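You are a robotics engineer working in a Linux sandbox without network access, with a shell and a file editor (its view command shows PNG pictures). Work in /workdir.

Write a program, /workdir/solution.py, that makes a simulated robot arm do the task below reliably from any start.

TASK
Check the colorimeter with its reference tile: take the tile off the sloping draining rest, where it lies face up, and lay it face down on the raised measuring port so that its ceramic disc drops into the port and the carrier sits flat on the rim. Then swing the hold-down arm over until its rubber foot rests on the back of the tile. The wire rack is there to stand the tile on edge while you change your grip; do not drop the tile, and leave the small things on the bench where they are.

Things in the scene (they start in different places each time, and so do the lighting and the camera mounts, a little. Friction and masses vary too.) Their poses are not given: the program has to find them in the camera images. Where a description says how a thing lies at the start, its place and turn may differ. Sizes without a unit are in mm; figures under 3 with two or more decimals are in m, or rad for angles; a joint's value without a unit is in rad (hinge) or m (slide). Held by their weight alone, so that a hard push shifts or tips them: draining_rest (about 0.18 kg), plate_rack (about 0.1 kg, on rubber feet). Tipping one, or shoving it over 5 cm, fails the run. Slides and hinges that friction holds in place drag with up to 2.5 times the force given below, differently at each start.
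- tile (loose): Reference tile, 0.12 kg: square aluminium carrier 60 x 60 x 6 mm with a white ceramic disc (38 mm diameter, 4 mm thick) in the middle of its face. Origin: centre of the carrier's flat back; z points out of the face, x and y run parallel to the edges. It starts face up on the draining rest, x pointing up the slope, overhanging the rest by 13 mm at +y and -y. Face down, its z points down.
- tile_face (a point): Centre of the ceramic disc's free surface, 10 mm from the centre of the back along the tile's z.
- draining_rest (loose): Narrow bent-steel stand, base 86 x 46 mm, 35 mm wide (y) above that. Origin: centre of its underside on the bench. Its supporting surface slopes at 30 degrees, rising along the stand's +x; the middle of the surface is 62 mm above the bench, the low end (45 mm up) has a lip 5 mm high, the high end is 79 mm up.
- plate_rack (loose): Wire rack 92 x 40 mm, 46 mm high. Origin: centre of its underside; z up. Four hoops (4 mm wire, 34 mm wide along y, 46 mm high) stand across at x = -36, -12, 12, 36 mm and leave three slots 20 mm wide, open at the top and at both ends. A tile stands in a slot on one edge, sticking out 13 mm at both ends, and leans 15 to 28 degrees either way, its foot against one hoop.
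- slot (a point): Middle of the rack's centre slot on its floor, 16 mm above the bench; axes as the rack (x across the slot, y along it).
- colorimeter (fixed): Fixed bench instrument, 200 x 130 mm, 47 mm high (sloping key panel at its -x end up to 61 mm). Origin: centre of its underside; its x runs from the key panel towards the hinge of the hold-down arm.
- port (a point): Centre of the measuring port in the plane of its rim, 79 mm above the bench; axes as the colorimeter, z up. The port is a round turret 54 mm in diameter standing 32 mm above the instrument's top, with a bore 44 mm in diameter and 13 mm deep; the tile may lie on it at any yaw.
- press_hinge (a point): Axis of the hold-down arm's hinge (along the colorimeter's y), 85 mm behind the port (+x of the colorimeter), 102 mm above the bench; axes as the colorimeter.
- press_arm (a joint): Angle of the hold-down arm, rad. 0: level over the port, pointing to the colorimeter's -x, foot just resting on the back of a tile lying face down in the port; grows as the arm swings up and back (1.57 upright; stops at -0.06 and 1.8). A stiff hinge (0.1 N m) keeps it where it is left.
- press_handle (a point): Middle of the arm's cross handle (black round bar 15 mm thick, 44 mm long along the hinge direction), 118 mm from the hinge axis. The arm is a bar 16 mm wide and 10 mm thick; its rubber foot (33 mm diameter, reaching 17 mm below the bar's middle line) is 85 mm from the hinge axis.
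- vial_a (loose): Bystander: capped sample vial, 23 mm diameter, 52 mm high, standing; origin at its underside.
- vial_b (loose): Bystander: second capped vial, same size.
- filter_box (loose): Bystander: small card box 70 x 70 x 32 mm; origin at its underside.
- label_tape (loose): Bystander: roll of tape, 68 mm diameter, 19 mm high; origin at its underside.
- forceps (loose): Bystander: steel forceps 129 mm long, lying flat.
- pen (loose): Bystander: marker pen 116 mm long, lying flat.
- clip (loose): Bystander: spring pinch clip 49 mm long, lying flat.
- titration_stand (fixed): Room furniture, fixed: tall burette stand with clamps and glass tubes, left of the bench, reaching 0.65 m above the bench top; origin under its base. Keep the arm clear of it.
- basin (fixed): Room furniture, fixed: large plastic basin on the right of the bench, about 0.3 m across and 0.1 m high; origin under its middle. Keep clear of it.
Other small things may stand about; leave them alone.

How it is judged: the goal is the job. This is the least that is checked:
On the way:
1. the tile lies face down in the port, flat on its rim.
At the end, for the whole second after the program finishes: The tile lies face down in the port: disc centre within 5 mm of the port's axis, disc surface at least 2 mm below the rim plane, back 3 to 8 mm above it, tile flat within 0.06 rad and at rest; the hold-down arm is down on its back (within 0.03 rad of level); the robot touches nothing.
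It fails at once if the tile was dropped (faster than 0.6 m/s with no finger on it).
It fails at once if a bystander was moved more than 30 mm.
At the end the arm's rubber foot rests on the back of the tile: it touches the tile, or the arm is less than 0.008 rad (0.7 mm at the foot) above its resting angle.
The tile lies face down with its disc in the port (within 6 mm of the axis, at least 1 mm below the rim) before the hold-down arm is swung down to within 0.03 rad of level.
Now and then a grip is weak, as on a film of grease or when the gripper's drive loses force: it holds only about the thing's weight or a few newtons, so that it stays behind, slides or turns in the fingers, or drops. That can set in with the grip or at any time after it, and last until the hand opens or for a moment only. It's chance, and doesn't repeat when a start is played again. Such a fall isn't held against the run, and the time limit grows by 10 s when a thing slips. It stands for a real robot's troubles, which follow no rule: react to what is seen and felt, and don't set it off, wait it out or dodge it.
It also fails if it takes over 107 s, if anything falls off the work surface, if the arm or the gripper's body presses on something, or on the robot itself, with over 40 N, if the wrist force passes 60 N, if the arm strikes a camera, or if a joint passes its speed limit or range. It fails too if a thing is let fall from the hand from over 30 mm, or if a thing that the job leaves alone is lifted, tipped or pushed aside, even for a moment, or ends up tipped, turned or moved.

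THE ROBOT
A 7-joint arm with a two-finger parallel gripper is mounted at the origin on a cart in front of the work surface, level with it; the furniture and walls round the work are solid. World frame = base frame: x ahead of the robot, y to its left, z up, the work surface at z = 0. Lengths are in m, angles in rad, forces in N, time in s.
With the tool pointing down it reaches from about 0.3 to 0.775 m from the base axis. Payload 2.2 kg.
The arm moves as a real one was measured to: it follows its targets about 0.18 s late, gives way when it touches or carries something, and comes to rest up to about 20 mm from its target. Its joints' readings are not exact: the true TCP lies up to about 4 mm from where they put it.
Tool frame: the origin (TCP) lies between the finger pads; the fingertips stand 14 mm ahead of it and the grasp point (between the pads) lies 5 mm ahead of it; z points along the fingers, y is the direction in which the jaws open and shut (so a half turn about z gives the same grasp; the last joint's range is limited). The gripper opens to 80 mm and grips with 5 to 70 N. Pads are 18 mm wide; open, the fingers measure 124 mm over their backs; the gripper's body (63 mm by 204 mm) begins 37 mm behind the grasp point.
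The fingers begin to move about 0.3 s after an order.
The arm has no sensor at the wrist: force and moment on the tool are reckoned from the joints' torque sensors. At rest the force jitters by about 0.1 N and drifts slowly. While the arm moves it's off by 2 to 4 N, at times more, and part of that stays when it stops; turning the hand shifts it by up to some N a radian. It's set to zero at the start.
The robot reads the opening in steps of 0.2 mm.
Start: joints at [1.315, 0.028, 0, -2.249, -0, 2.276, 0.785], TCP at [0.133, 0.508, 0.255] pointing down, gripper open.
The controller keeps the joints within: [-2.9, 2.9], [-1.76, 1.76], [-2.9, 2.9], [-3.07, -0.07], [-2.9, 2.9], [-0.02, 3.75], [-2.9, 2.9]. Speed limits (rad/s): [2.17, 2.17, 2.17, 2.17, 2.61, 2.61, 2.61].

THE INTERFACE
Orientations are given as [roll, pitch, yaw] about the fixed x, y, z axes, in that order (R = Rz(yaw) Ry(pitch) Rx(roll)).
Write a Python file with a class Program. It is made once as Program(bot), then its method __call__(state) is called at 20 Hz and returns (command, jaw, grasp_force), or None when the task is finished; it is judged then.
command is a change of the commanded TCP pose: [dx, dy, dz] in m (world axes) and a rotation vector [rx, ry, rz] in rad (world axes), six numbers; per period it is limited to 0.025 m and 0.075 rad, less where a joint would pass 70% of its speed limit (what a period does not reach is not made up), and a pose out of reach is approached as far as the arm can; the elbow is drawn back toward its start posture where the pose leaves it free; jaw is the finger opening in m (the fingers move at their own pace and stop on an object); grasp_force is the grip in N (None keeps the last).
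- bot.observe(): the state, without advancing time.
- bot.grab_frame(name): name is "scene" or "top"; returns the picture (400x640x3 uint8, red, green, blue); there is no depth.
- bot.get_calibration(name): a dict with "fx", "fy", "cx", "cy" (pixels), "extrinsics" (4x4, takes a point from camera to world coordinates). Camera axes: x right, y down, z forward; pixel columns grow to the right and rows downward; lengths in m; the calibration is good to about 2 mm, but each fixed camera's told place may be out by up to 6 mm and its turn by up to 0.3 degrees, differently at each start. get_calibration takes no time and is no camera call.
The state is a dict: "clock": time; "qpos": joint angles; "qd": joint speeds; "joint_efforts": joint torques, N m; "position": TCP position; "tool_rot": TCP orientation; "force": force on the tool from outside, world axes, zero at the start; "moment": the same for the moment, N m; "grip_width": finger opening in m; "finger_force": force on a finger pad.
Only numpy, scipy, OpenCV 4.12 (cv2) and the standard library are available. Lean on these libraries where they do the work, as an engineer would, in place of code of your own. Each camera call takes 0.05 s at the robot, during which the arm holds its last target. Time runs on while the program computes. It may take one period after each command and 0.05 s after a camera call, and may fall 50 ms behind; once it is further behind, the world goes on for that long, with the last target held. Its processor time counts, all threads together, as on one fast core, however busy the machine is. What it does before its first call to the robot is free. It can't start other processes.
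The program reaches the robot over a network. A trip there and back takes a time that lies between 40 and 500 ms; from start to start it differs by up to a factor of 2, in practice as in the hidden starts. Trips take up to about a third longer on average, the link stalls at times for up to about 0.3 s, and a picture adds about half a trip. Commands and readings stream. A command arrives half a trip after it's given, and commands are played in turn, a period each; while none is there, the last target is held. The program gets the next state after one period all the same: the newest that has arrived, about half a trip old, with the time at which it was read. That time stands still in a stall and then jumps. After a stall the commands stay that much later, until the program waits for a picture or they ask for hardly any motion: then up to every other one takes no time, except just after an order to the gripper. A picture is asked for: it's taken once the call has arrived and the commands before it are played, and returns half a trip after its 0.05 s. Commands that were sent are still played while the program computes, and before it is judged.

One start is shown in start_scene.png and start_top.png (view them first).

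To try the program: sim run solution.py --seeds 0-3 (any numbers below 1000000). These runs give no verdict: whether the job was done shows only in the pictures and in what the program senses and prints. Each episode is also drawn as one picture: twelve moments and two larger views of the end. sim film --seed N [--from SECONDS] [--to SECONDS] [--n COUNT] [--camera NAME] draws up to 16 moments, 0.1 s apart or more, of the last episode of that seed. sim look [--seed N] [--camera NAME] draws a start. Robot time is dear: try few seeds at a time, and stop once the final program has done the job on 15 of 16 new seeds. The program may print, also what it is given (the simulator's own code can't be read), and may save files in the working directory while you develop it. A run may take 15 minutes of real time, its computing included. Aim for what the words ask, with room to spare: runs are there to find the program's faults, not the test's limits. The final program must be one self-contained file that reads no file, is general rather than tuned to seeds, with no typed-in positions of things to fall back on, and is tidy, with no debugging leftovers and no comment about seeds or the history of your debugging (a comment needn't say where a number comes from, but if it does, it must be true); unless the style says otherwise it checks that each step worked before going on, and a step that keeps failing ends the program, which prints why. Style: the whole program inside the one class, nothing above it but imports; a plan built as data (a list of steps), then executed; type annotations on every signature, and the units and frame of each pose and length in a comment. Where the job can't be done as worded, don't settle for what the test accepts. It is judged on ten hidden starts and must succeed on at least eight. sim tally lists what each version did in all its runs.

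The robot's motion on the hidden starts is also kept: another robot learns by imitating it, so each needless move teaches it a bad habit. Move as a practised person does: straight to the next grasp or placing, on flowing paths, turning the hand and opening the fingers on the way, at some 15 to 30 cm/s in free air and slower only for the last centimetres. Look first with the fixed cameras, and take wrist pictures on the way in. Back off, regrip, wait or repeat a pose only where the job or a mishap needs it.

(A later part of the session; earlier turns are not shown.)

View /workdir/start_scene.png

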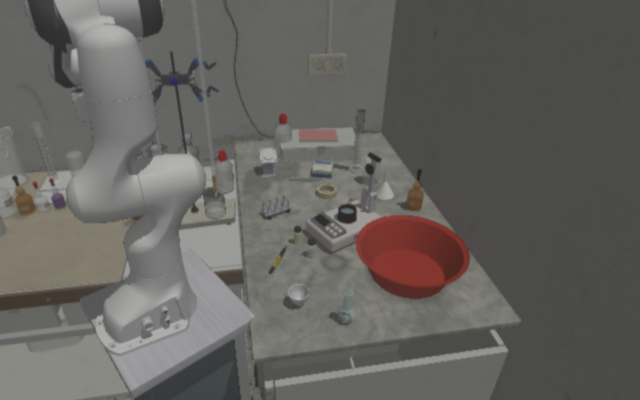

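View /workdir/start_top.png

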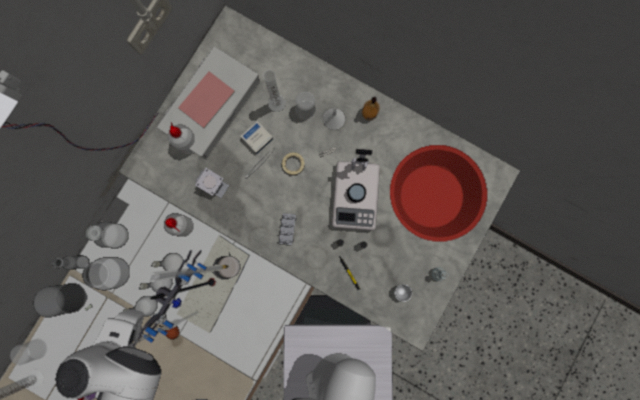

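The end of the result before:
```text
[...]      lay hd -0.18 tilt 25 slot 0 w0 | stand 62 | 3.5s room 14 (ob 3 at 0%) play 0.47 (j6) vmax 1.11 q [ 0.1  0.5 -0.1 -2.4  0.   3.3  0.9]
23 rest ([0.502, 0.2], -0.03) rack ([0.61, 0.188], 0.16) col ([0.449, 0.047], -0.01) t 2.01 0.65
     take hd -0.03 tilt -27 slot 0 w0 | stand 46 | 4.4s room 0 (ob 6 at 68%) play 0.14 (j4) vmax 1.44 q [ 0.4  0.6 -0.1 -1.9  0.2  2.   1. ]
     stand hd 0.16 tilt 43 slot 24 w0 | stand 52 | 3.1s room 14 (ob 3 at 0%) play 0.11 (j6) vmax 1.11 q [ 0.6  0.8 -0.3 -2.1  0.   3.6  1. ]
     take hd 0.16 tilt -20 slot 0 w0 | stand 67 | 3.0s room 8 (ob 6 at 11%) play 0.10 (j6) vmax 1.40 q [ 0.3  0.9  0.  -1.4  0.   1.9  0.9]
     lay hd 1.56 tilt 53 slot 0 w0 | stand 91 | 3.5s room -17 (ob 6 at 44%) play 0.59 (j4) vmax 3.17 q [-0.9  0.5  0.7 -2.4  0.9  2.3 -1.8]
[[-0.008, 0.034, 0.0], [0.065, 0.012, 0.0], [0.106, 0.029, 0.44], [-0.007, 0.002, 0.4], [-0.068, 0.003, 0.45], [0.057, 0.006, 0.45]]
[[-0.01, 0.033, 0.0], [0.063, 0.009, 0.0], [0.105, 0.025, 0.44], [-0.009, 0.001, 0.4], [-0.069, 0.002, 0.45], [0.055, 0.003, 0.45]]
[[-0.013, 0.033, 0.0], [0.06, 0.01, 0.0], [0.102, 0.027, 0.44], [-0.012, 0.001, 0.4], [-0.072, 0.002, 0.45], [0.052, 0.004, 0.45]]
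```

```bash
cd /workdir; python3 - <<'E'
import sys; sys.path.insert(0,'/workdir')
from ed import *
edit('''        wide: bool = False  # whether the way there gives the burette stand a wide berth
''','''        avoid: str = ""  # "stand" or "lever" if the way there gives that thing a wide berth
''','''        detour = self._detour(stage.leave[-1][0] if stage.leave else stage.hand, approach[0][0])
        return stage.leave + detour * step.wide + approach, final, after''',
'''        start = stage.leave[-1][0] if stage.leave else stage.hand
        return stage.leave + self._detour(step.avoid, start, approach[0][0]) + approach, final, after''',
'''        grown += self._rehearse([(route, step._replace(wide=True)) for route, step in close])[0]''',
'''        grown += self._rehearse(close)[0]''',
'''        return grown, [trial for trial, gap in zip(trials, gaps[:, 0]) if gap < 0.02]''',
'''        return grown, [(route, step._replace(avoid=name)) for (route, step), gap in zip(trials, gaps)
                       for name, index in (("stand", 0), ("lever", 6)) if gap[index:][:1] < 0.02]''',
'and the trials that came close to the burette stand.','and trials with a detour for those that cut it fine.',
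'''(self.stand, (0, 14, 400), (112, 3, 43), 4), (self.stand, (0, 3, 400), (72, 10, 56), 4),
                    (self.stand, (64, -2, 325), (0, 0, 325), 8), (self.stand, (-64, -2, 325), (0, 0, 325), 8)''',
'''(self.stand, (-10, 26, 400), (112, 2, 43), 3), (self.stand, (-10, 9, 400), (86, 10, 56), 4),
                    (self.stand, (63, 10, 325), (0, 0, 325), 7), (self.stand, (-82, 10, 325), (0, 0, 325), 7)''',
"gap[index:][:1] < 0.02","(gap[index:index + 1] < 0.02).any()")
method('_detour','''
    def _detour(self, avoid: str, start: np.ndarray, end: np.ndarray) -> list:
        """Way between two poses that bends away from the burette stand or the hold-down arm."""
        way = []
        if avoid == "stand":
            limit = np.arctan2(self.stand[1, 3], self.stand[0, 3]) - 0.62  # bearing, rad
            for share in (0.15, 0.85):
                pose = start + share * (end - start)
                excess = np.arctan2(pose[1], pose[0]) - limit
                if excess > 0.03:
                    way.append(np.r_[self._upright([0, 0, 0], -excess)[:3, :3] @ pose[:3], pose[3:]])
        if avoid == "lever":
            hinge = (self.colorimeter @ [self.HINGE_BACK + 0.02, 0, 0, 1])[:2]
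            for share in (0.45, 0.8):
                pose = start + share * (end - start)
                pose[:2] += 0.055 * self._unit(pose[:2] - hinge)
                way.append(pose)
        return [(self._moved(pose, [0, 0, max(self.CRUISE - pose[2], 0)]), self.FAST) for pose in way]
''')
edit("w%d","w%s","step.wide","step.avoid[:1]",fn='/workdir/off.py')
E
export OMP_NUM_THREADS=1 OPENBLAS_NUM_THREADS=1; python3 off.py '[0,1,4,5,8,9,19,20,21,23]'
cat > devtail.py <<'E'


Base = Program
import pickle, time
np.set_printoptions(precision=3, suppress=True, linewidth=200)
class Program(Base):
    def __init__(s, bot):
        s.D = dict(ticks=[], looks=[], marks=[]); s.tag = 'start'
        super().__init__(bot)
        for n in ('_take', '_stand', '_lay', '_swing', '_recover'):
            setattr(s, n, s._wrapstep(n, getattr(s, n)))
    def say(s, *a): print('%.1f' % s.state['clock'], *a)
    def _wrapstep(s, n, f):
        def g(*a):
            s.tag = n; s.D['marks'].append((s.state['clock'], n)); s.say('==', n, *[tuple(round(float(v), 2) if not isinstance(v, str) else v for v in x[1:]) for x in a])
            yield from f(*a)
        return g
    def _views(s):
        v = super()._views()
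        s.D['looks'].append(dict(tag=s.tag, views=[tuple(x) for x in v], state=s.state, bias=s.bias.copy(), spread=s.bias_spread.copy(), stage=tuple(s.stage) if hasattr(s, 'stage') else None))
        return v
    def _locate_hand(s, *a):
        t = time.process_time(); r = super()._locate_hand(*a); h = s.stage.hold
        s.D['looks'][-1].update(bias2=s.bias.copy(), hold2=h)
        s.say('look bias', (s.bias * 1e3).round(1), 'hold', None if h is None else (h * [1e3, 1e3, 57.3]).round(1), 'track', ((s._hand() - s.aim)*[1e3,1e3,1e3,57.3,57.3] - np.r_[(s.bias - s.D['looks'][-1]['bias'])*1e3,0,0]).round(1), 'cpu %.2f' % (time.process_time() - t))
        return r
    def _rest(s):
        yield from super()._rest()
        s.say('rest err', ((s._hand() - s.aim) * [1e3, 1e3, 1e3, 57.3, 57.3]).round(1), 'F', s.state['force'].round(1))
    def _set_jaw(s, o):
        yield from super()._set_jaw(o)
        s.say('jaw', round(s.state['grip_width'] * 1e3, 1), round(s.state['finger_force'], 1), 'err', ((s._hand() - s.aim) * [1e3, 1e3, 1e3, 57.3, 57.3]).round(1))
    def __call__(s, st):
        try: r = super().__call__(st)
        except Exception:
            import traceback; print(traceback.format_exc()); r = None
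        s.D['ticks'].append((st, s.aim.copy(), s.joints.copy(), s.sent.copy(), s.bias.copy(), s.tag))
        if r is None:
            s.D['world'] = {k: getattr(s, k, None) for k in ('colorimeter', 'rack', 'rest', 'stand', 'basin', 'lever', 'cameras', 'trip')}
            f = 'data/r_%d.pkl' % time.time_ns(); pickle.dump(s.D, open(f, 'wb')); print('FILE', f, 'trip %.2f lever %.3f' % (s.trip, getattr(s, 'lever', 9)))
        return r
E
cat > go.sh <<'E'
#!/bin/bash
cd /workdir; cat solution.py devtail.py $2 > dev.py; sim run dev.py --seeds $1 > run.log 2>&1
python3 - <<'P'
import re,os
t=open('/workdir/run.log').read()
for b in re.split(r'(?m)^(?=seed \d+:)',t):
    m=re.match(r'seed (\d+):.*?FILE (\S+)',b,re.S)
    if m: os.rename('/workdir/'+m[2],'/workdir/data/run%s.pkl'%m[1])
P
cat run.log; cat run.log >> all.log
E
chmod +x go.sh; ./go.sh 11
```

```text
0 rest ([0.55, 0.284], 0.2) rack ([0.409, 0.191], 0.21) col ([0.591, 0.035], 0.02) t 2.08 0.88
     take hd 0.20 tilt -20 slot 0 w | stand 30 | 4.7s room 17 (ob 3 at 98%) play 0.14 (j4) vmax 1.44 q [ 0.5  0.8 -0.  -1.6  0.1  2.   1. ]
     stand hd 3.35 tilt 50 slot 24 ws | stand 44 | 4.7s room 16 (ob 5 at 98%) play 0.73 (j7) vmax 1.61 q [ 0.2  0.8  0.2 -1.7  0.   1.6 -2.2]
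     take hd 3.35 tilt -20 slot 0 w | stand 28 | 3.2s room 17 (ob 5 at 0%) play 0.38 (j6) vmax 2.38 q [ 0.8  0.4 -0.4 -2.6 -0.5  3.4 -1.6]
     lay hd 0.97 tilt 53 slot 0 wl | stand 44 | 4.0s room 19 (ob 5 at 98%) play 0.38 (j6) vmax 1.19 q [-0.2  0.5  0.1 -2.1  1.7  2.4 -1.7]
1 rest ([0.517, 0.375], 0.47) rack ([0.452, 0.137], 0.81) col ([0.559, -0.061], -0.07) t 2.18 0.85
     take hd 0.47 tilt -33 slot 0 ws | stand -5 | 5.2s room -5 (ob 0 at 97%) play 0.14 (j4) vmax 1.82 q [ 0.6  1.   0.  -1.1  0.1  1.6  0.9]
     stand hd 0.81 tilt 37 slot 24 ws | stand -9 | 3.6s room -9 (ob 0 at 12%) play 0.09 (j6) vmax 3.35 q [-0.8  0.9  1.  -2.6  0.3  3.7 -0.5]
     take hd 0.81 tilt -27 slot 0 w | stand 41 | 3.0s room 25 (ob 4 at 0%) play 0.10 (j6) vmax 2.49 q [ 0.4  0.5 -0.  -2.1 -0.2  2.2  0.5]
     lay hd -0.69 tilt 46 slot 0 w | stand 45 | 3.5s room 21 (ob 5 at 98%) play 0.22 (j6) vmax 1.86 q [ 0.9  0.8 -0.8 -2.4  0.4  3.5  1.5]
4 rest ([0.631, 0.271], -0.23) rack ([0.53, 0.17], -0.33) col ([0.53, 0.005], -0.01) t 2.12 0.98
     take hd -0.23 tilt -20 slot 0 w | stand 57 | 4.8s room 17 (ob 3 at 98%) play 0.13 (j4) vmax 1.72 q [ 0.4  0.9  0.  -1.3  0.2  1.9  1.3]
     stand hd 2.81 tilt 50 slot -24 w | stand 69 | 4.5s room 12 (ob 5 at 98%) play 0.62 (j4) vmax 1.63 q [-0.1  0.9  0.3 -1.6  0.2  1.6 -1.9]
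     take hd 2.81 tilt -20 slot 0 w | stand 63 | 3.2s room 14 (ob 5 at 0%) play 0.65 (j4) vmax 1.65 q [ 0.7  0.5 -0.4 -2.3 -0.7  3.1 -1. ]
     lay hd 1.25 tilt 53 slot 0 wl | stand 66 | 3.5s room 9 (ob 6 at 62%) play 0.68 (j6) vmax 1.41 q [-0.3  0.5  0.1 -2.2  1.3  2.2 -1.8]
5 rest ([0.492, 0.337], 0.28) rack ([0.475, 0.209], 0.31) col ([0.464, 0.036], 0.16) t 2.27 1.32
     take hd 0.28 tilt -43 slot 0 w | stand 14 | 4.7s room 8 (ob 3 at 98%) play 0.13 (j4) vmax 2.38 q [ 0.5  1.   0.  -1.2  0.2  1.5  1. ]
     stand hd 3.45 tilt 27 slot -24 ws | stand 26 | 4.8s room 8 (ob 3 at 0%) play 0.55 (j4) vmax 1.65 q [ 0.2  0.6  0.2 -2.  -0.1  2.1 -2.2]
     take hd 3.45 tilt -20 slot 0 w | stand 26 | 2.7s room 26 (ob 0 at 30%) play 0.41 (j6) vmax 1.35 q [ 0.6  0.4 -0.2 -2.6 -0.2  3.3 -2. ]
     lay hd 0.79 tilt 53 slot 0 wl | stand 35 | 4.2s room 5 (ob 6 at 52%) play 0.41 (j6) vmax 1.40 q [ 0.1  0.3 -0.1 -2.6  2.1  2.4 -2. ]
8 rest ([0.602, 0.301], 0.66) rack ([0.442, 0.143], -0.18) col ([0.514, -0.008], 0.01) t 2.01 0.80
     take hd 0.66 tilt -20 slot 0 w | stand 27 | 4.8s room 17 (ob 3 at 98%) play 0.14 (j4) vmax 1.79 q [ 0.5  0.9 -0.1 -1.3 -0.   1.9  0.6]
     stand hd 2.96 tilt 50 slot 24 w | stand 27 | 3.9s room 10 (ob 5 at 98%) play 0.63 (j4) vmax 1.81 q [-0.   0.8  0.2 -1.7  0.1  1.7 -2. ]
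     take hd 2.96 tilt -20 slot 0 w | stand 78 | 3.2s room 10 (ob 5 at 9%) play 0.47 (j4) vmax 2.55 q [ 0.8  0.5 -0.6 -2.5 -0.9  3.3 -1. ]
     lay hd 0.32 tilt 53 slot 0 wl | stand 84 | 4.2s room 19 (ob 5 at 0%) play 0.33 (j5) vmax 1.77 q [ 0.1  0.3 -0.2 -2.5  2.6  2.5 -2.1]
9 rest ([0.485, 0.185], 0.77) rack ([0.606, 0.193], 0.26) col ([0.463, -0.024], 0.14) t 2.14 1.04
     take hd 0.77 tilt -38 slot 0 w | stand 27 | 4.5s room 9 (ob 3 at 98%) play 0.15 (j4) vmax 1.39 q [ 0.6  0.7 -0.1 -1.8 -0.1  1.8  0.5]
     stand hd 0.26 tilt 32 slot -24 w | stand 32 | 3.1s room 9 (ob 3 at 0%) play 0.27 (j6) vmax 1.15 q [ 0.4  0.6 -0.  -2.3  0.1  3.5  0.8]
     take hd 0.26 tilt -33 slot 0 w | stand 71 | 3.0s room 14 (ob 3 at 5%) play 0.28 (j6) vmax 1.39 q [ 0.3  0.9 -0.  -1.3  0.   1.7  0.8]
     lay hd 1.08 tilt 40 slot 0 wl | stand 80 | 3.5s room -8 (ob 6 at 50%) play 0.42 (j4) vmax 4.09 q [-0.4  0.3  0.2 -2.5  1.4  2.5 -1.7]
19 rest ([0.519, 0.383], 0.46) rack ([0.519, 0.108], 0.04) col ([0.561, -0.04], 0.08) t 1.91 0.88
     take hd 0.46 tilt -33 slot 0 ws | stand 2 | 5.2s room 2 (ob 0 at 98%) play 0.12 (j4) vmax 1.86 q [ 0.6  1.   0.  -1.1  0.1  1.6  0.9]
     stand hd 3.18 tilt 37 slot 0 ws | stand -3 | 4.5s room -3 (ob 0 at 9%) play 0.43 (j4) vmax 1.63 q [ 0.   0.8  0.2 -1.7 -0.   1.8 -2.2]
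     take hd 3.18 tilt -27 slot 0 w | stand 119 | 3.0s room 15 (ob 5 at 98%) play 0.28 (j6) vmax 2.09 q [ 0.5  0.5 -0.3 -2.5 -0.2  3.5 -1.9]
     lay hd 1.02 tilt 46 slot 0 wl | stand 108 | 3.8s room 11 (ob 2 at 98%) play 0.28 (j6) vmax 1.13 q [-0.2  0.5 -0.  -2.2  1.4  2.4 -1.7]
20 rest ([0.574, 0.21], 0.21) rack ([0.407, 0.162], 0.27) col ([0.538, -0.05], 0.15) t 2.12 0.46
     take hd 0.21 tilt -20 slot 0 w | stand 59 | 4.5s room 17 (ob 3 at 98%) play 0.13 (j4) vmax 1.50 q [ 0.4  0.7 -0.1 -1.6  0.1  2.   0.8]
     stand hd 3.42 tilt 50 slot 24 w | stand 47 | 4.7s room 17 (ob 3 at 0%) play 0.67 (j7) vmax 1.62 q [ 0.2  0.8  0.2 -1.8 -0.   1.6 -2.2]
     take hd 3.42 tilt -20 slot 0 w | stand 43 | 3.2s room 30 (ob 4 at 0%) play 0.33 (j4) vmax 2.33 q [ 0.6  0.4 -0.3 -2.7 -0.3  3.4 -2. ]
     lay hd 1.09 tilt 53 slot 0 wl | stand 70 | 4.0s room 3 (ob 2 at 98%) play 0.34 (j6) vmax 1.01 q [-0.3  0.5 -0.  -2.2  1.4  2.2 -1.8]
21 rest ([0.47, 0.239], -0.29) rack ([0.595, 0.241], -0.12) col ([0.504, -0.013], 0.11) t 2.28 1.04
     take hd -0.29 tilt -38 slot 0 w | stand 62 | 4.5s room 9 (ob 3 at 98%) play 0.15 (j4) vmax 1.20 q [ 0.3  0.6  0.  -1.8  0.4  1.9  1.2]
     stand hd -0.12 tilt 32 slot 0 w | stand 36 | 3.1s room 9 (ob 3 at 0%) play 0.49 (j6) vmax 0.90 q [ 1.   0.8 -0.6 -2.1 -0.2  3.3  1.8]
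     take hd -0.12 tilt -33 slot 0 w | stand 39 | 3.0s room 26 (ob 4 at 98%) play 0.40 (j4) vmax 1.36 q [ 0.3  1.   0.1 -1.2  0.2  1.7  1.2]
     lay hd 1.05 tilt 40 slot 0 wl | stand 67 | 3.5s room 13 (ob 6 at 50%) play 0.49 (j4) vmax 4.64 q [-0.7  0.4  0.6 -2.4  1.2  2.7 -1.6]
23 rest ([0.502, 0.2], -0.03) rack ([0.61, 0.188], 0.16) col ([0.449, 0.047], -0.01) t 1.91 1.14
     take hd -0.03 tilt -33 slot 0 wl | stand 21 | 4.5s room 11 (ob 3 at 98%) play 0.14 (j4) vmax 1.42 q [ 0.4  0.7 -0.  -1.8  0.2  1.9  1. ]
     stand hd 0.16 tilt 37 slot 24 w | stand 75 | 3.1s room 11 (ob 3 at 0%) play 0.26 (j6) vmax 1.10 q [ 0.5  0.8 -0.2 -2.1 -0.   3.5  1. ]
     take hd 0.16 tilt -20 slot 0 wl | stand 65 | 2.9s room 17 (ob 6 at 10%) play 0.26 (j6) vmax 1.56 q [ 0.3  0.9 -0.  -1.4  0.1  1.9  0.9]
     lay hd 1.56 tilt 53 slot 0 w | stand 105 | 3.5s room -17 (ob 6 at 44%) play 0.60 (j4) vmax 3.18 q [-0.8  0.5  0.7 -2.4  0.9  2.3 -1.8]
seed 11: ran (35.9 s, 1.1 s of it while the program computed)
  peaks (forces smoothed over 0.04 s; joint_speed as a share of its limit): {'wrist_N': 8.53, 'joint_speed': 0.59}
  printed:
    0.5 == _take (-0.46, -0.66, 0.0, '')
    6.2 look bias [-7.4  3.3  2.2] hold None track [-1.3 -0.5 -2.6 -0.1  0.2] cpu 0.15
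    7.6 rest err [ 0.9  1.3  1.9  0.2 -0. ] F [ 2.2 -0.2  3.3]
    8.4 jaw 59.5 39.8 err [ 1.6  0.9  2.1  0.1 -0. ]
    8.4 == _stand (-0.12, 0.0, 0.0, '')
    11.6 look bias [-6.   0.2  0.3] hold [  -1.     7.  -111.8] track [-2.6  1.  -0.8  0.5 -0.2] cpu 0.29
    13.6 rest err [ 2.3 -0.4  1.4 -0.5  0.2] F [-4.4  4.5 -2.5]
    14.3 jaw 74.5 0.0 err [ 3.5  0.1  2.5 -0.4  0.3]
    14.3 == _take (-0.12, -0.58, 0.0, '')
    17.8 look bias [-9.5  2.1  4.1] hold None track [ 0.1 -0.2 -0.1 -0.9 -0. ] cpu 0.15
    19.4 rest err [ 3.5  0.9  3.3 -0.   0.3] F [2.9 2.3 1.9]
    20.3 jaw 59.7 39.5 err [ 3.7 -0.1  3.3  0.2  0.3]
    20.3 == _lay (-0.49, 0.0, 0.0, '')
    24.1 look bias [-11.9  -3.    2.7] hold [  1.    7.2 -41.1] track [ 1.4  0.  -0.7  0.4 -0.1] cpu 0.29
    25.7 rest err [1.3 0.7 7.4 0.1 0.4] F [-8.7  2.2  3.1]
    26.4 jaw 74.2 0.0 err [0.9 0.7 5.5 0.1 0.2]
    28.3 look bias [-11.6  -1.7   3.3] hold None track [1.5 2.4 6.1 0.1 0.6] cpu 0.06
    28.3 == _swing (0.14, 0.0, 0.0, '')
    32.7 rest err [ 6.4 -1.3  8.9 -0.4  0.6] F [-2.2  0.1 10.3]
    Done: the tile is in the port and the hold-down arm is on it.
    FILE data/r_1799218178430552097.pkl trip 0.17 lever 0.001
seed 11 drawn, picture: /workdir/pics/film_26_11.png
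1 run
```

View /workdir/pics/film_26_11.png

```bash
cd /workdir; cat > rv.py <<'E'
from common import *; import solution,sys; from t1 import crop,st as stretch
Pr=solution.Program
def loadrun(s):
    D=pickle.load(open('/workdir/data/run%s.pkl'%s,'rb'));P=Pr(None)
    for k,v in D['world'].items(): setattr(P,k,v)
    return D,P
def setup(P,L):
    P.state=L['state'];P.bias=L['bias'].copy();P.bias_spread=L['spread'].copy();P.stage=Pr.Stage(*L['stage'][:4]);return [Pr.View(*v) for v in L['views']]
def overlay(P,v,items,k=8,h=25,c=None):
    c=proj(v.camera,v.hand[:3,3]+P.bias) if c is None else c
    im=stretch(crop(v.image,c,h,k));o=im.copy()
    hid=crop(v.hidden.astype(np.uint8)*255,c,h,k)>128;o[hid]=o[hid]*.6+[0,0,60]
    for sh,T in items:
        eye=(v.camera['extrinsics'][:3,3]-T[:3,3])@T[:3,:3]
        uv=(proj(v.camera,sh.corners@T[:3,:3].T+T[:3,3])-c+h)*k
        for f in np.flatnonzero(((eye-sh.corners[sh.cuts[:-1]])*sh.normals).sum(1)>0):
            m=sh.names[sh.patches[f]][0]
            cv2.polylines(o,[np.int32(uv[sh.cuts[f]:sh.cuts[f+1]]*16)],True,(255,0,0) if m=='black' else (0,255,0) if m!='finger' else (255,200,0),1,cv2.LINE_AA,4)
    return np.hstack([im,o])
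if __name__=='__main__':
    D,P=loadrun(sys.argv[1]);rows=[]
    for L in D['looks']:
        if 'bias2' not in L: continue
        vs=setup(P,L);P.bias=L['bias2']
        rows.append(np.hstack([overlay(P,v,P._hand_items(v,L['bias2'],L['hold2'])) for v in vs]))
    cv2.imwrite('z.png',np.vstack(rows)[...,::-1])
    T=D['ticks'];t=np.array([a[0]['clock'] for a in T]);g=lambda k:np.array([a[0][k] for a in T])
    Q=g('qpos');H=P._frames(Q)[:,7,:3,3]+np.array([a[4] for a in T]);A=np.array([a[1] for a in T]);lag=int(round((D['world']['trip']+.2)/.05))
    Ad=np.vstack([A[:1].repeat(lag,0),A[:-lag]]);J=np.array([a[2] for a in T]);Jd=np.vstack([J[:1].repeat(lag,0),J[:-lag]])
    plot([('err',t,np.clip((H-Ad[:,:3])*1e3,-15,15)),('z',t,np.clip(np.c_[H[:,2],A[:,2]],0,.16)),('speed',t,np.linalg.norm(np.gradient(H,axis=0),axis=1)*20),('q',t,Q),('q-emu',t,np.clip(Q-Jd,-.3,.3)),('F',t,g('force')),('w,ff',t,np.c_[g('grip_width')*1e3,g('finger_force')])],'z1.png',W=1800,H=200)
E
python3 rv.py 11
```

View /workdir/z.png

View /workdir/z1.png

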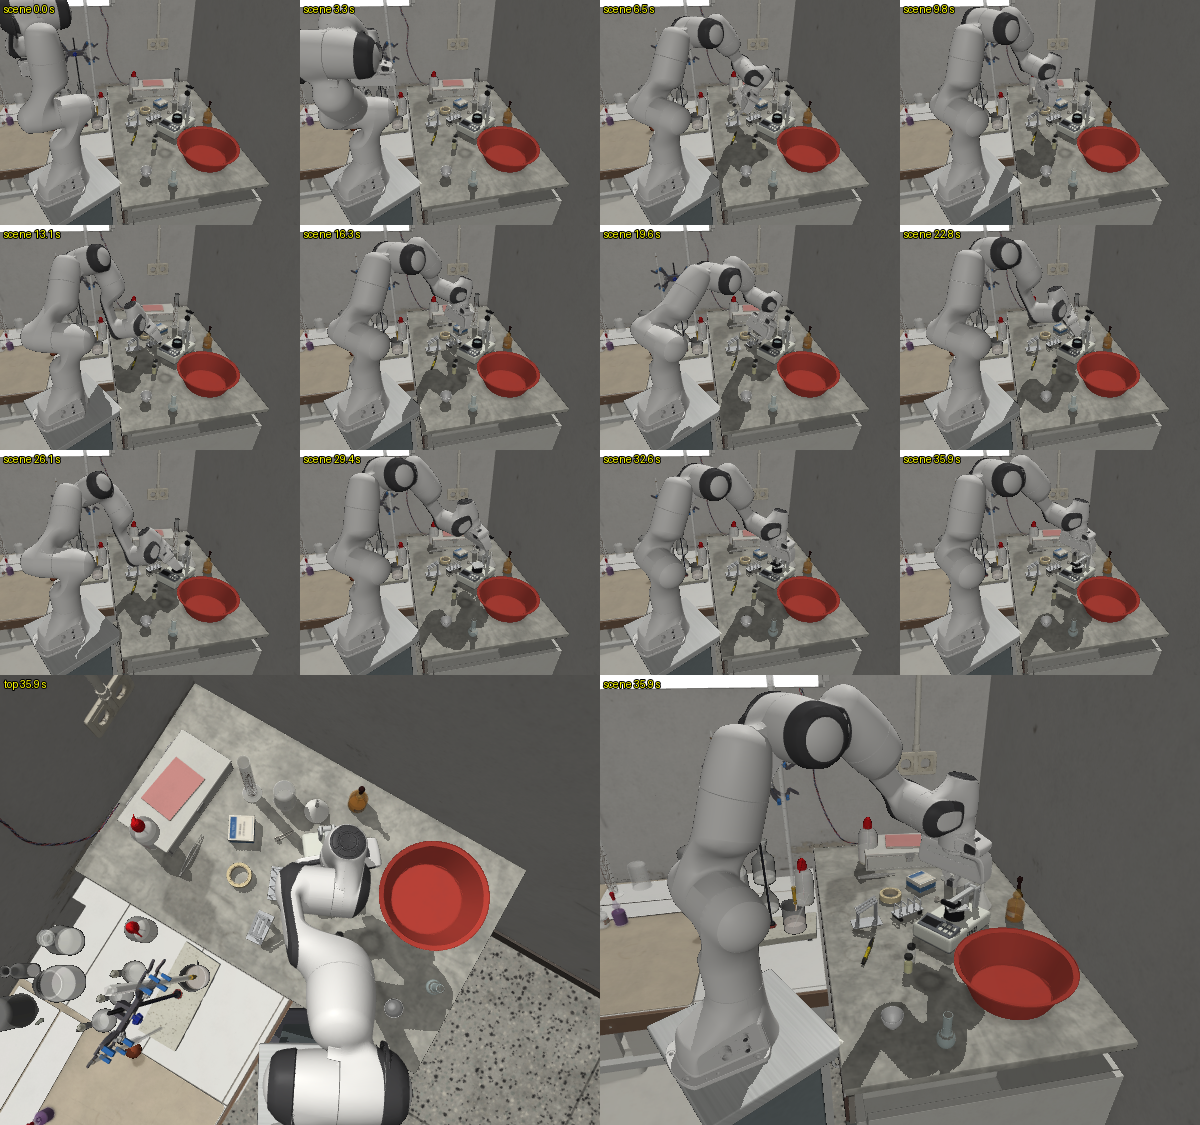

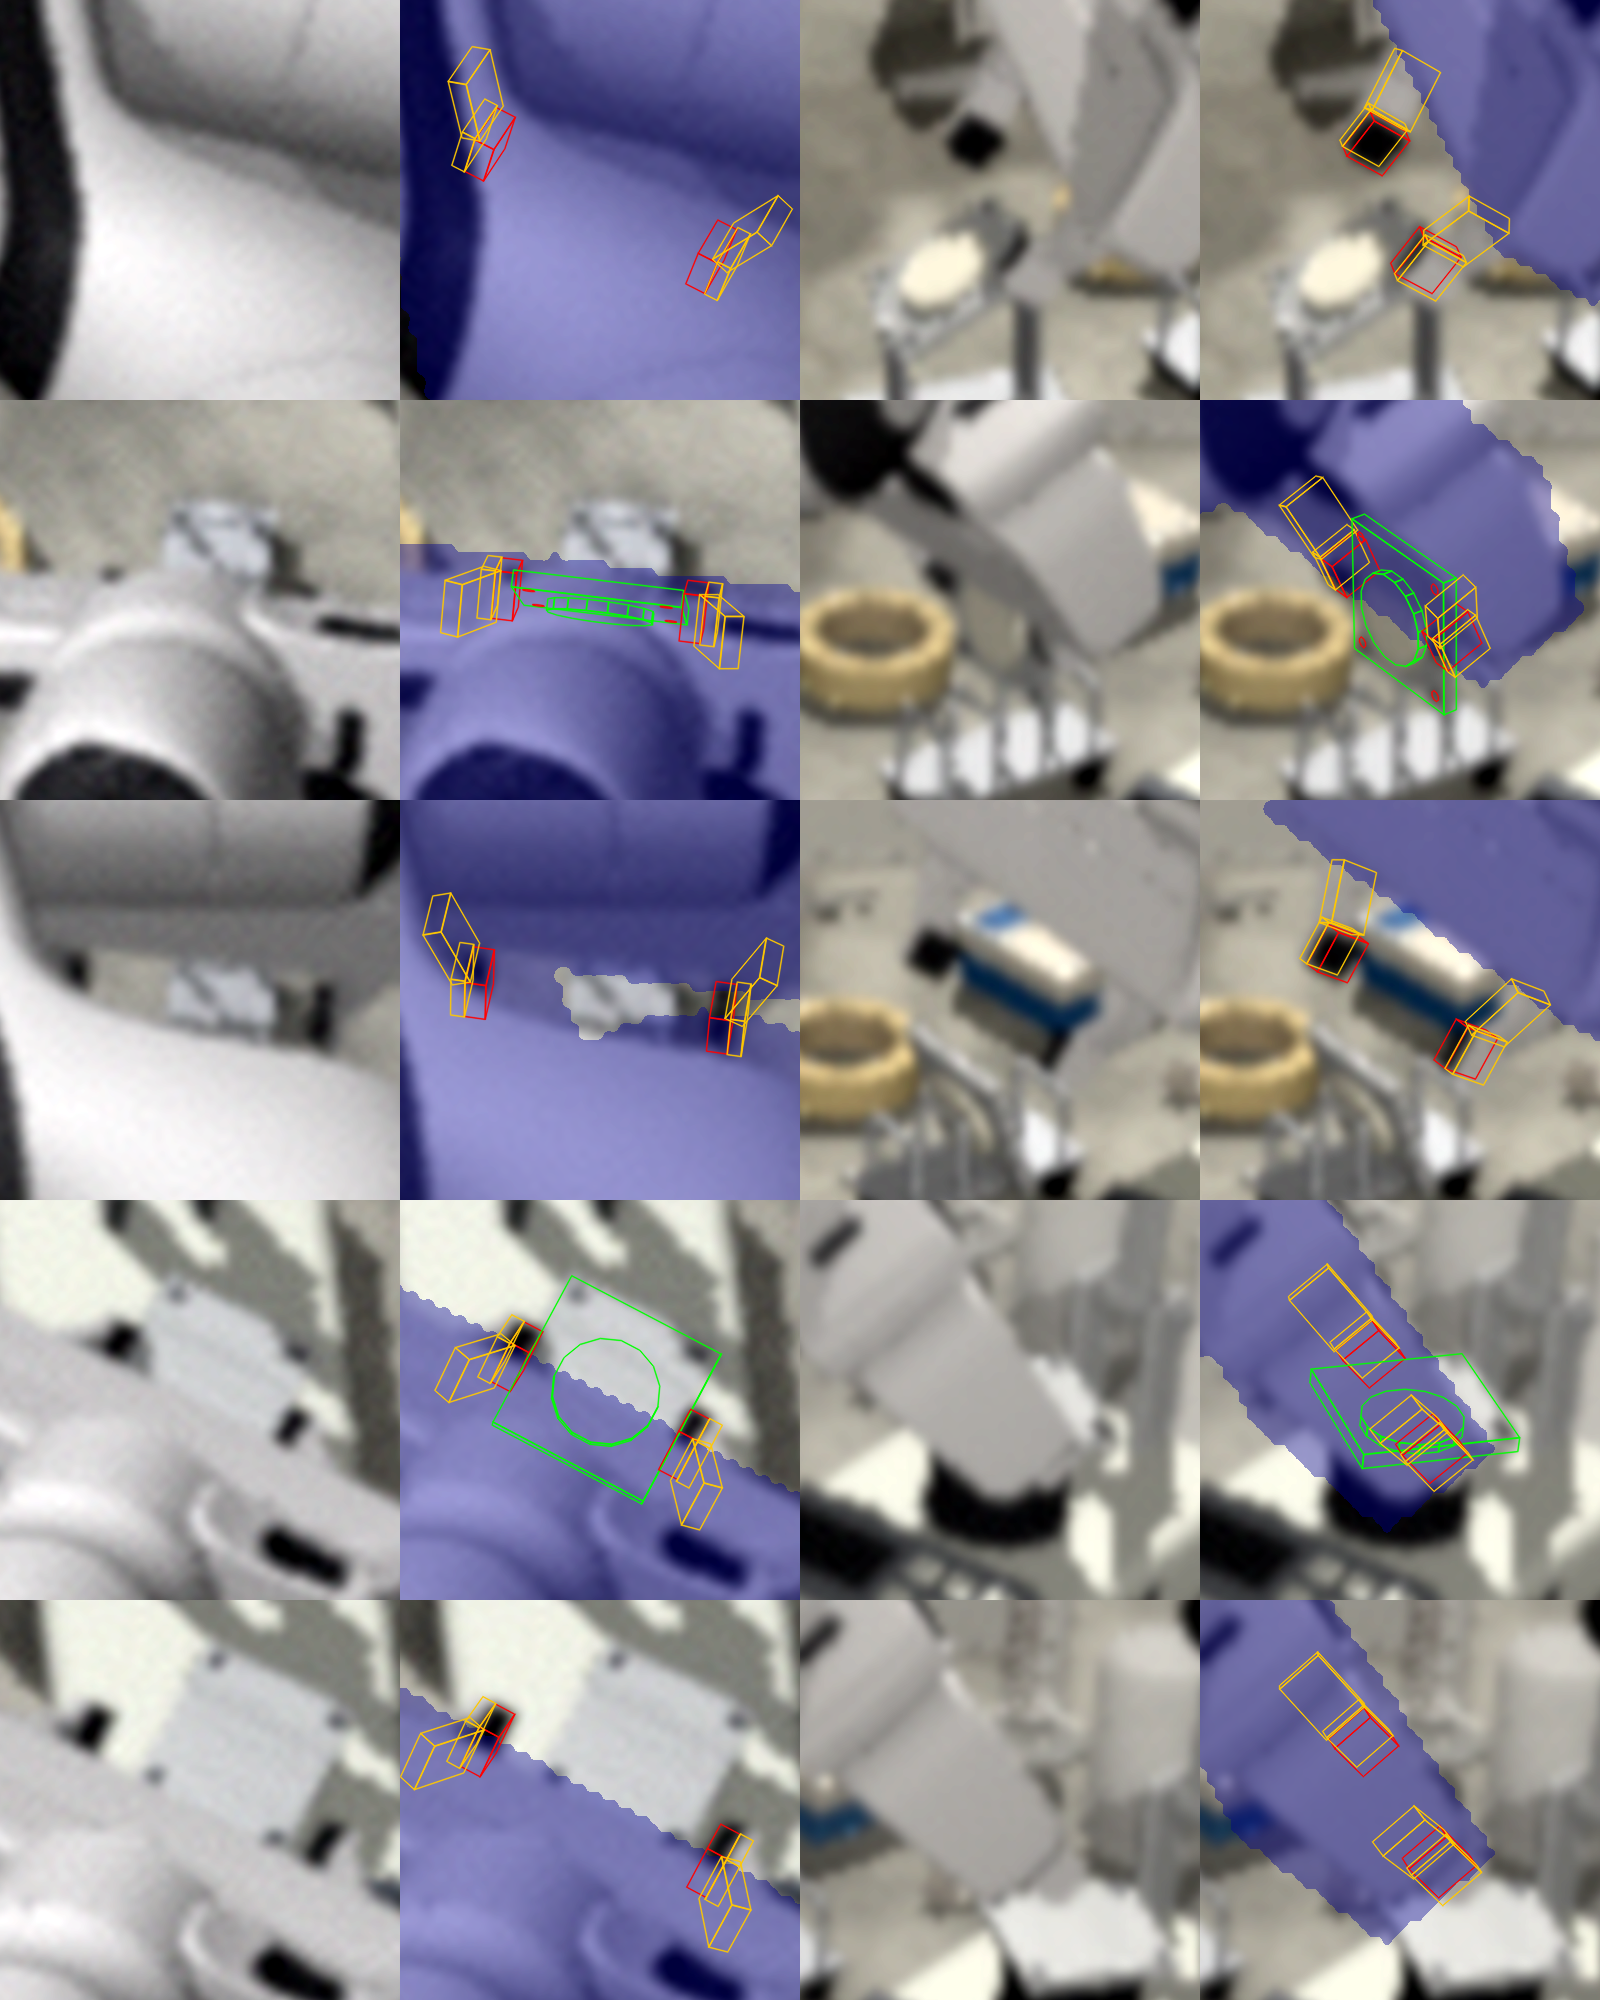

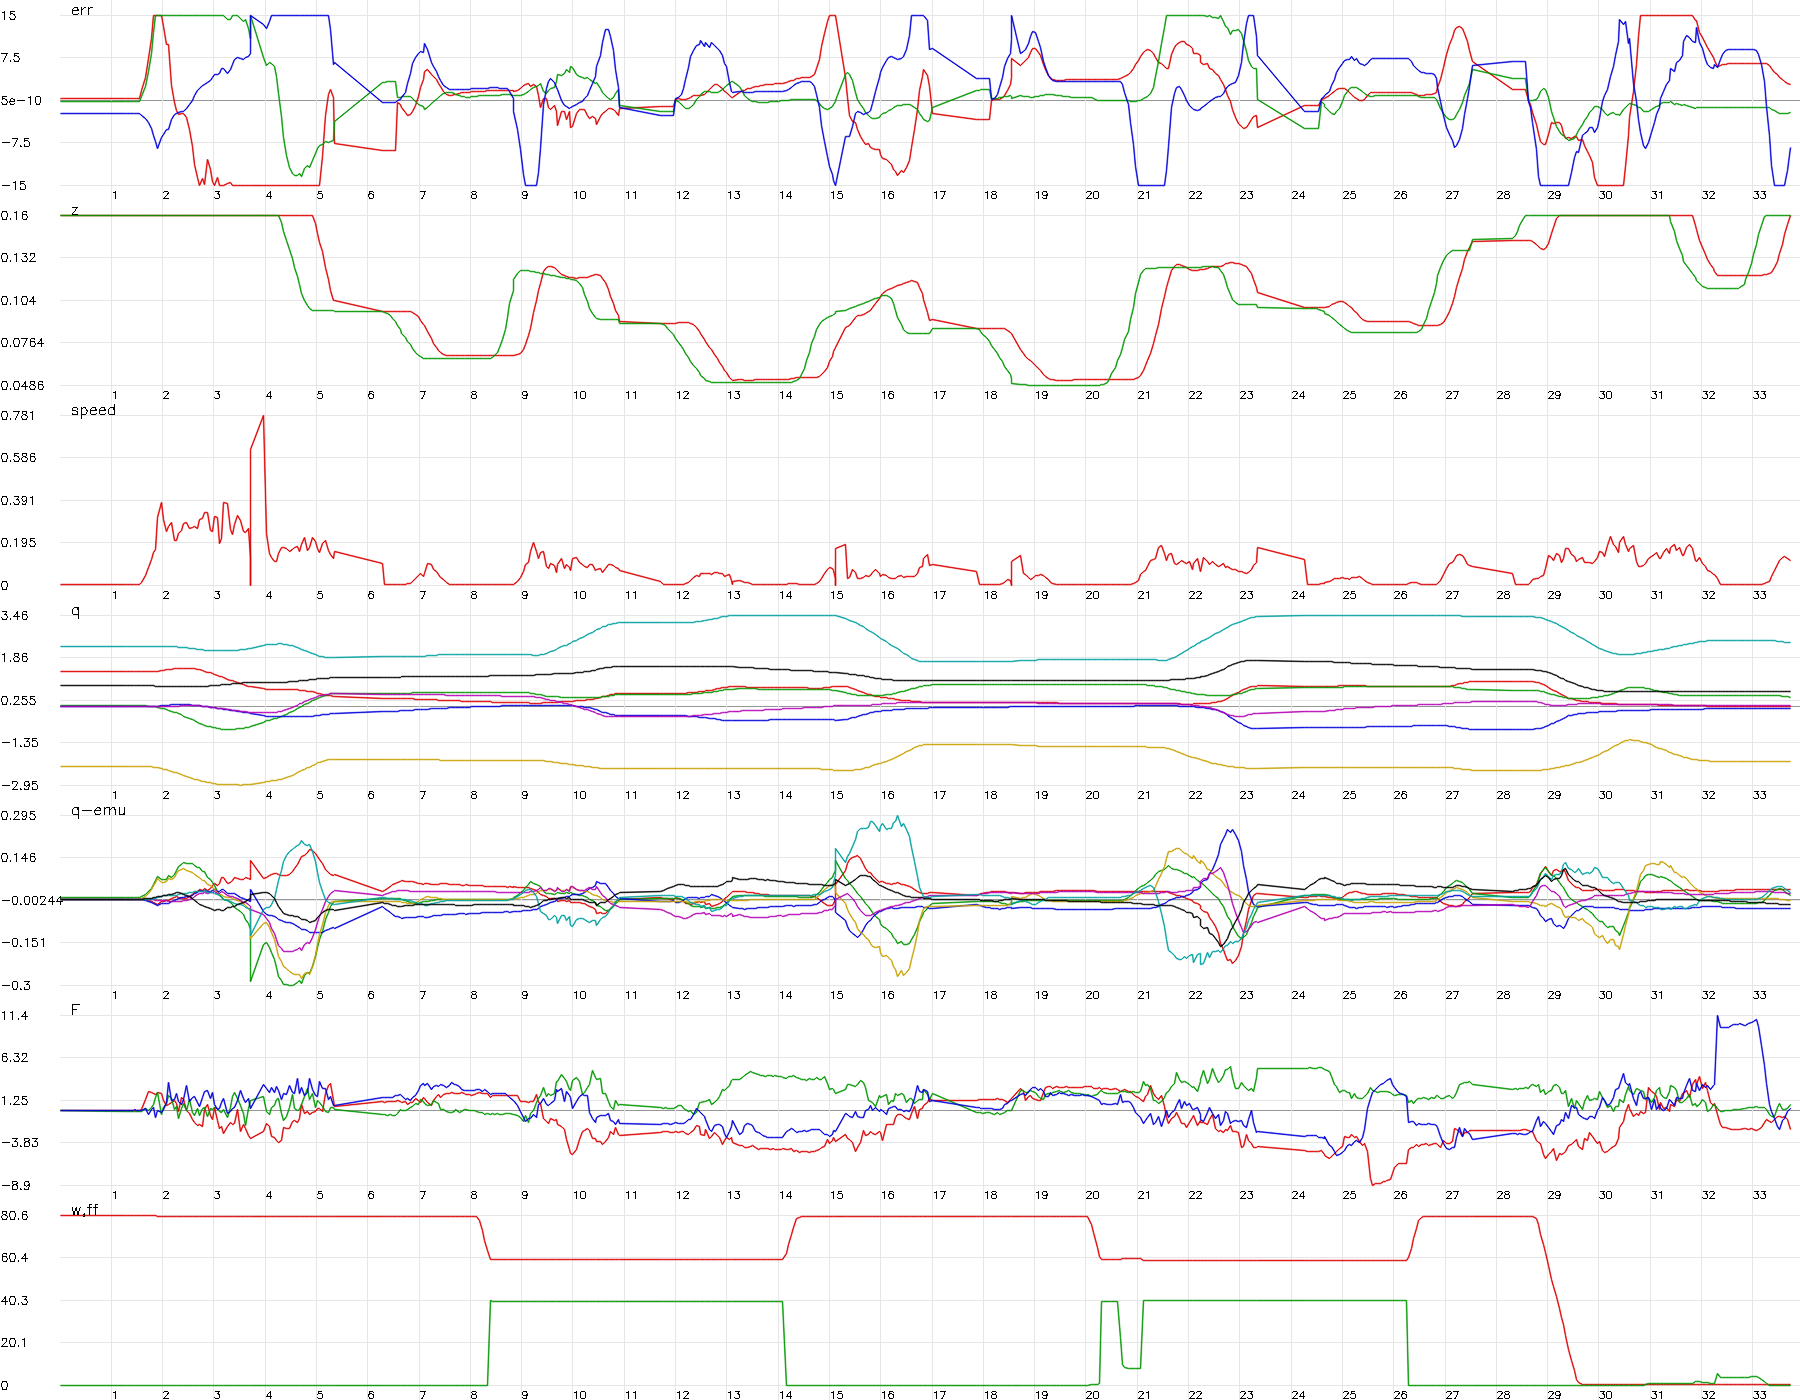

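```bash
cd /workdir; python3 - <<'E'
import sys; sys.path.insert(0,'/workdir')
from ed import *
edit('''        tile = solid("carrier", (60, 60, 6), (0, 0, 0))
        for a, b in signs:
            tile += solid("black", (4.2, 4.2, 0), (24.3 * a, 24.3 * b, 3), 8)
        tile += solid("disc", (38, 38, 4), (0, 0, 5), 16)
''','''        screws = [face for a, b in signs for face in solid("black", (4.2, 4.2, 0), (24.3 * a, 24.3 * b, 3), 8)]
        tile = (placed(screws, self._upright([0, 0, 0], roll=np.pi)) + solid("carrier", (60, 60, 6), (0, 0, 0))
                + screws + solid("disc", (38, 38, 4), (0, 0, 5), 16))
''')
E
./go.sh 0; ./go.sh 16; ./go.sh 19
```

```text
seed 0: ran (36.6 s, 1.09 s of it while the program computed)
  peaks (forces smoothed over 0.04 s; joint_speed as a share of its limit): {'wrist_N': 10.2, 'joint_speed': 0.74}
  printed:
    0.5 == _take (0.47, -0.58, 0.0, 'stand')
    6.9 look bias [-0.   4.8  2.1] hold None track [ 1.2 -5.2 -2.4 -0.5 -0.1] cpu 0.07
    8.4 rest err [ 1.6  2.7 -2.3  0.2  0.2] F [ 5.  -3.1 -3.4]
    9.1 jaw 59.2 40.0 err [ 1.2  2.9 -2.   0.4  0.2]
    9.1 == _stand (0.81, 0.0, 0.02, 'stand')
    13.2 look bias [ 0.8 -2.7  1.1] hold [  -6.2    3.8 -117.4] track [-1.1  6.5  2.5  0.4 -0.9] cpu 0.39
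    15.1 rest err [ 2.  -0.3  4.3 -0.1  0.8] F [-0.  -4.6  8. ]
    15.8 jaw 76.5 0.0 err [ 0.5  0.1  2.3 -0.1  0.6]
    15.8 == _take (0.81, -0.47, 0.0, '')
    19.1 look bias [-1.2 -1.1  2.1] hold None track [-2.4 -1.3 -2.   0.3  1.1] cpu 0.09
    20.5 rest err [ 2.7  0.6  2.1 -0.3 -0. ] F [ 3.2 -2.1 -2.9]
    21.2 jaw 59.2 39.8 err [ 3.1  0.9  2.1 -0.3  0. ]
    21.2 == _lay (-0.69, 0.0, 0.0, '')
    25.1 look bias [-1.5 -2.4  0.7] hold [ -0.3   6.4 -46.3] track [ 2.4 -1.8  0.4 -0.2  0.3] cpu 0.33
    26.6 rest err [ 0.3  0.8  6.4  0.2 -0.1] F [  0.6 -11.8   8. ]
    27.3 jaw 72.6 0.0 err [ 0.1  1.4  5.7  0.2 -0.2]
    29.2 look bias [-1.3 -2.4  0.9] hold None track [-1.1  4.9  4.2 -0.1  0.1] cpu 0.06
    29.2 == _swing (-0.07, 0.0, 0.0, '')
    33.4 rest err [ 4.1 -3.4  6.7 -0.2  0.1] F [ 2.  -6.6 12.1]
    Done: the tile is in the port and the hold-down arm is on it.
    FILE data/r_1799218371966917062.pkl trip 0.15 lever 0.000
seed 0 drawn, picture: /workdir/pics/film_27_0.png
1 run
seed 16: ran (16.17 s, 0.78 s of it while the program computed)
  peaks (forces smoothed over 0.04 s; joint_speed as a share of its limit): {'wrist_N': 9.7, 'joint_speed': 0.62}
  printed:
    0.8 == _take (0.2, -0.84, 0.0, '')
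    6.9 look bias [-1.5  6.1  0.1] hold None track [-3.5 -0.4 -1.2 -0.1  0.1] cpu 0.12
    8.6 rest err [3.8 1.  0.1 0.1 0.2] F [-4.   2.2  2.5]
    9.6 jaw 59.5 39.9 err [3.5 1.2 0.1 0.1 0.2]
    9.6 == _stand (0.58, 0.0, 0.02, '')
    13.1 look bias [ 3.3  0.9 -2.5] hold [  -3.     8.5 -101.3] track [ 0.7 -1.1 -0.4 -0.3 -0.2] cpu 0.16
    Step 'stand' failed: the arm ran into something.
    14.5 == _recover
    Stopped: no recovery.
    FILE data/r_1799218438525197584.pkl trip 0.33 lever 1.654
seed 16 drawn, picture: /workdir/pics/film_28_16.png
1 run
seed 19: ran (35.88 s, 0.82 s of it while the program computed)
  peaks (forces smoothed over 0.04 s; joint_speed as a share of its limit): {'wrist_N': 41.08, 'joint_speed': 0.64}
  printed:
    0.7 == _take (0.46, -0.58, 0.0, 'stand')
    7.2 look bias [-9.1  5.9  4.1] hold None track [ 0.6 -3.5 -2.4 -0.4 -0.1] cpu 0.23
    9.0 rest err [-0.4  4.4  1.8  0.3  0.4] F [ 1.5  2.3 -3.8]
    9.8 jaw 59.5 40.0 err [-0.2  3.7  1.4  0.4  0.4]
    9.8 == _stand (3.18, 0.0, 0.0, 'stand')
    15.0 look bias [-3.2  5.9  1.8] hold [  -4.4    5.6 -118.4] track [-1.2  5.2 -3.3  0.4 -0.4] cpu 0.41
    17.1 rest err [-1.  -1.   4.5  0.1  0.1] F [-2.5  0.6  0.6]
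    18.0 jaw 74.2 0.0 err [-0.5 -0.5  4.5  0.1  0.2]
    18.0 == _take (3.18, -0.47, 0.0, '')
    21.7 look bias [-4.3  4.5  3.4] hold None track [-1.2 -1.   5.  -0.2  0.3] cpu 0.09
    23.4 rest err [ 0.4  0.   0.9 -0.   0. ] F [-1.4  0.8 -1.5]
    24.2 jaw 59.7 38.7 err [ 0.3  0.7 -0.1  0.   0.1]
    24.2 == _lay (1.02, 0.0, 0.0, 'lever')
    28.5 look bias [-2.2  7.1  2.2] hold [  3.6   4.1 -46.2] track [-0.9  0.3 -3.6  0.2 -0.1] cpu 0.50
    30.1 rest err [ 1.1  0.4  6.5 -0.1  0.2] F [1.6 1.3 0.2]
    30.9 jaw 76.0 0.0 err [ 1.6 -0.   6.1  0.1  0.2]
    32.7 look bias [-2.3  2.   3.3] hold None track [ 1.9 -0.7  5.4 -0.   0. ] cpu 0.14
    32.7 == _swing (3.22, 0.0, 0.0, '')
    Step 'swing' failed: the arm ran into something.
    34.2 == _recover
    Stopped: no recovery.
    FILE data/r_1799218577875323029.pkl trip 0.20 lever 1.580
seed 19 drawn, picture: /workdir/pics/film_29_19.png
1 run
```

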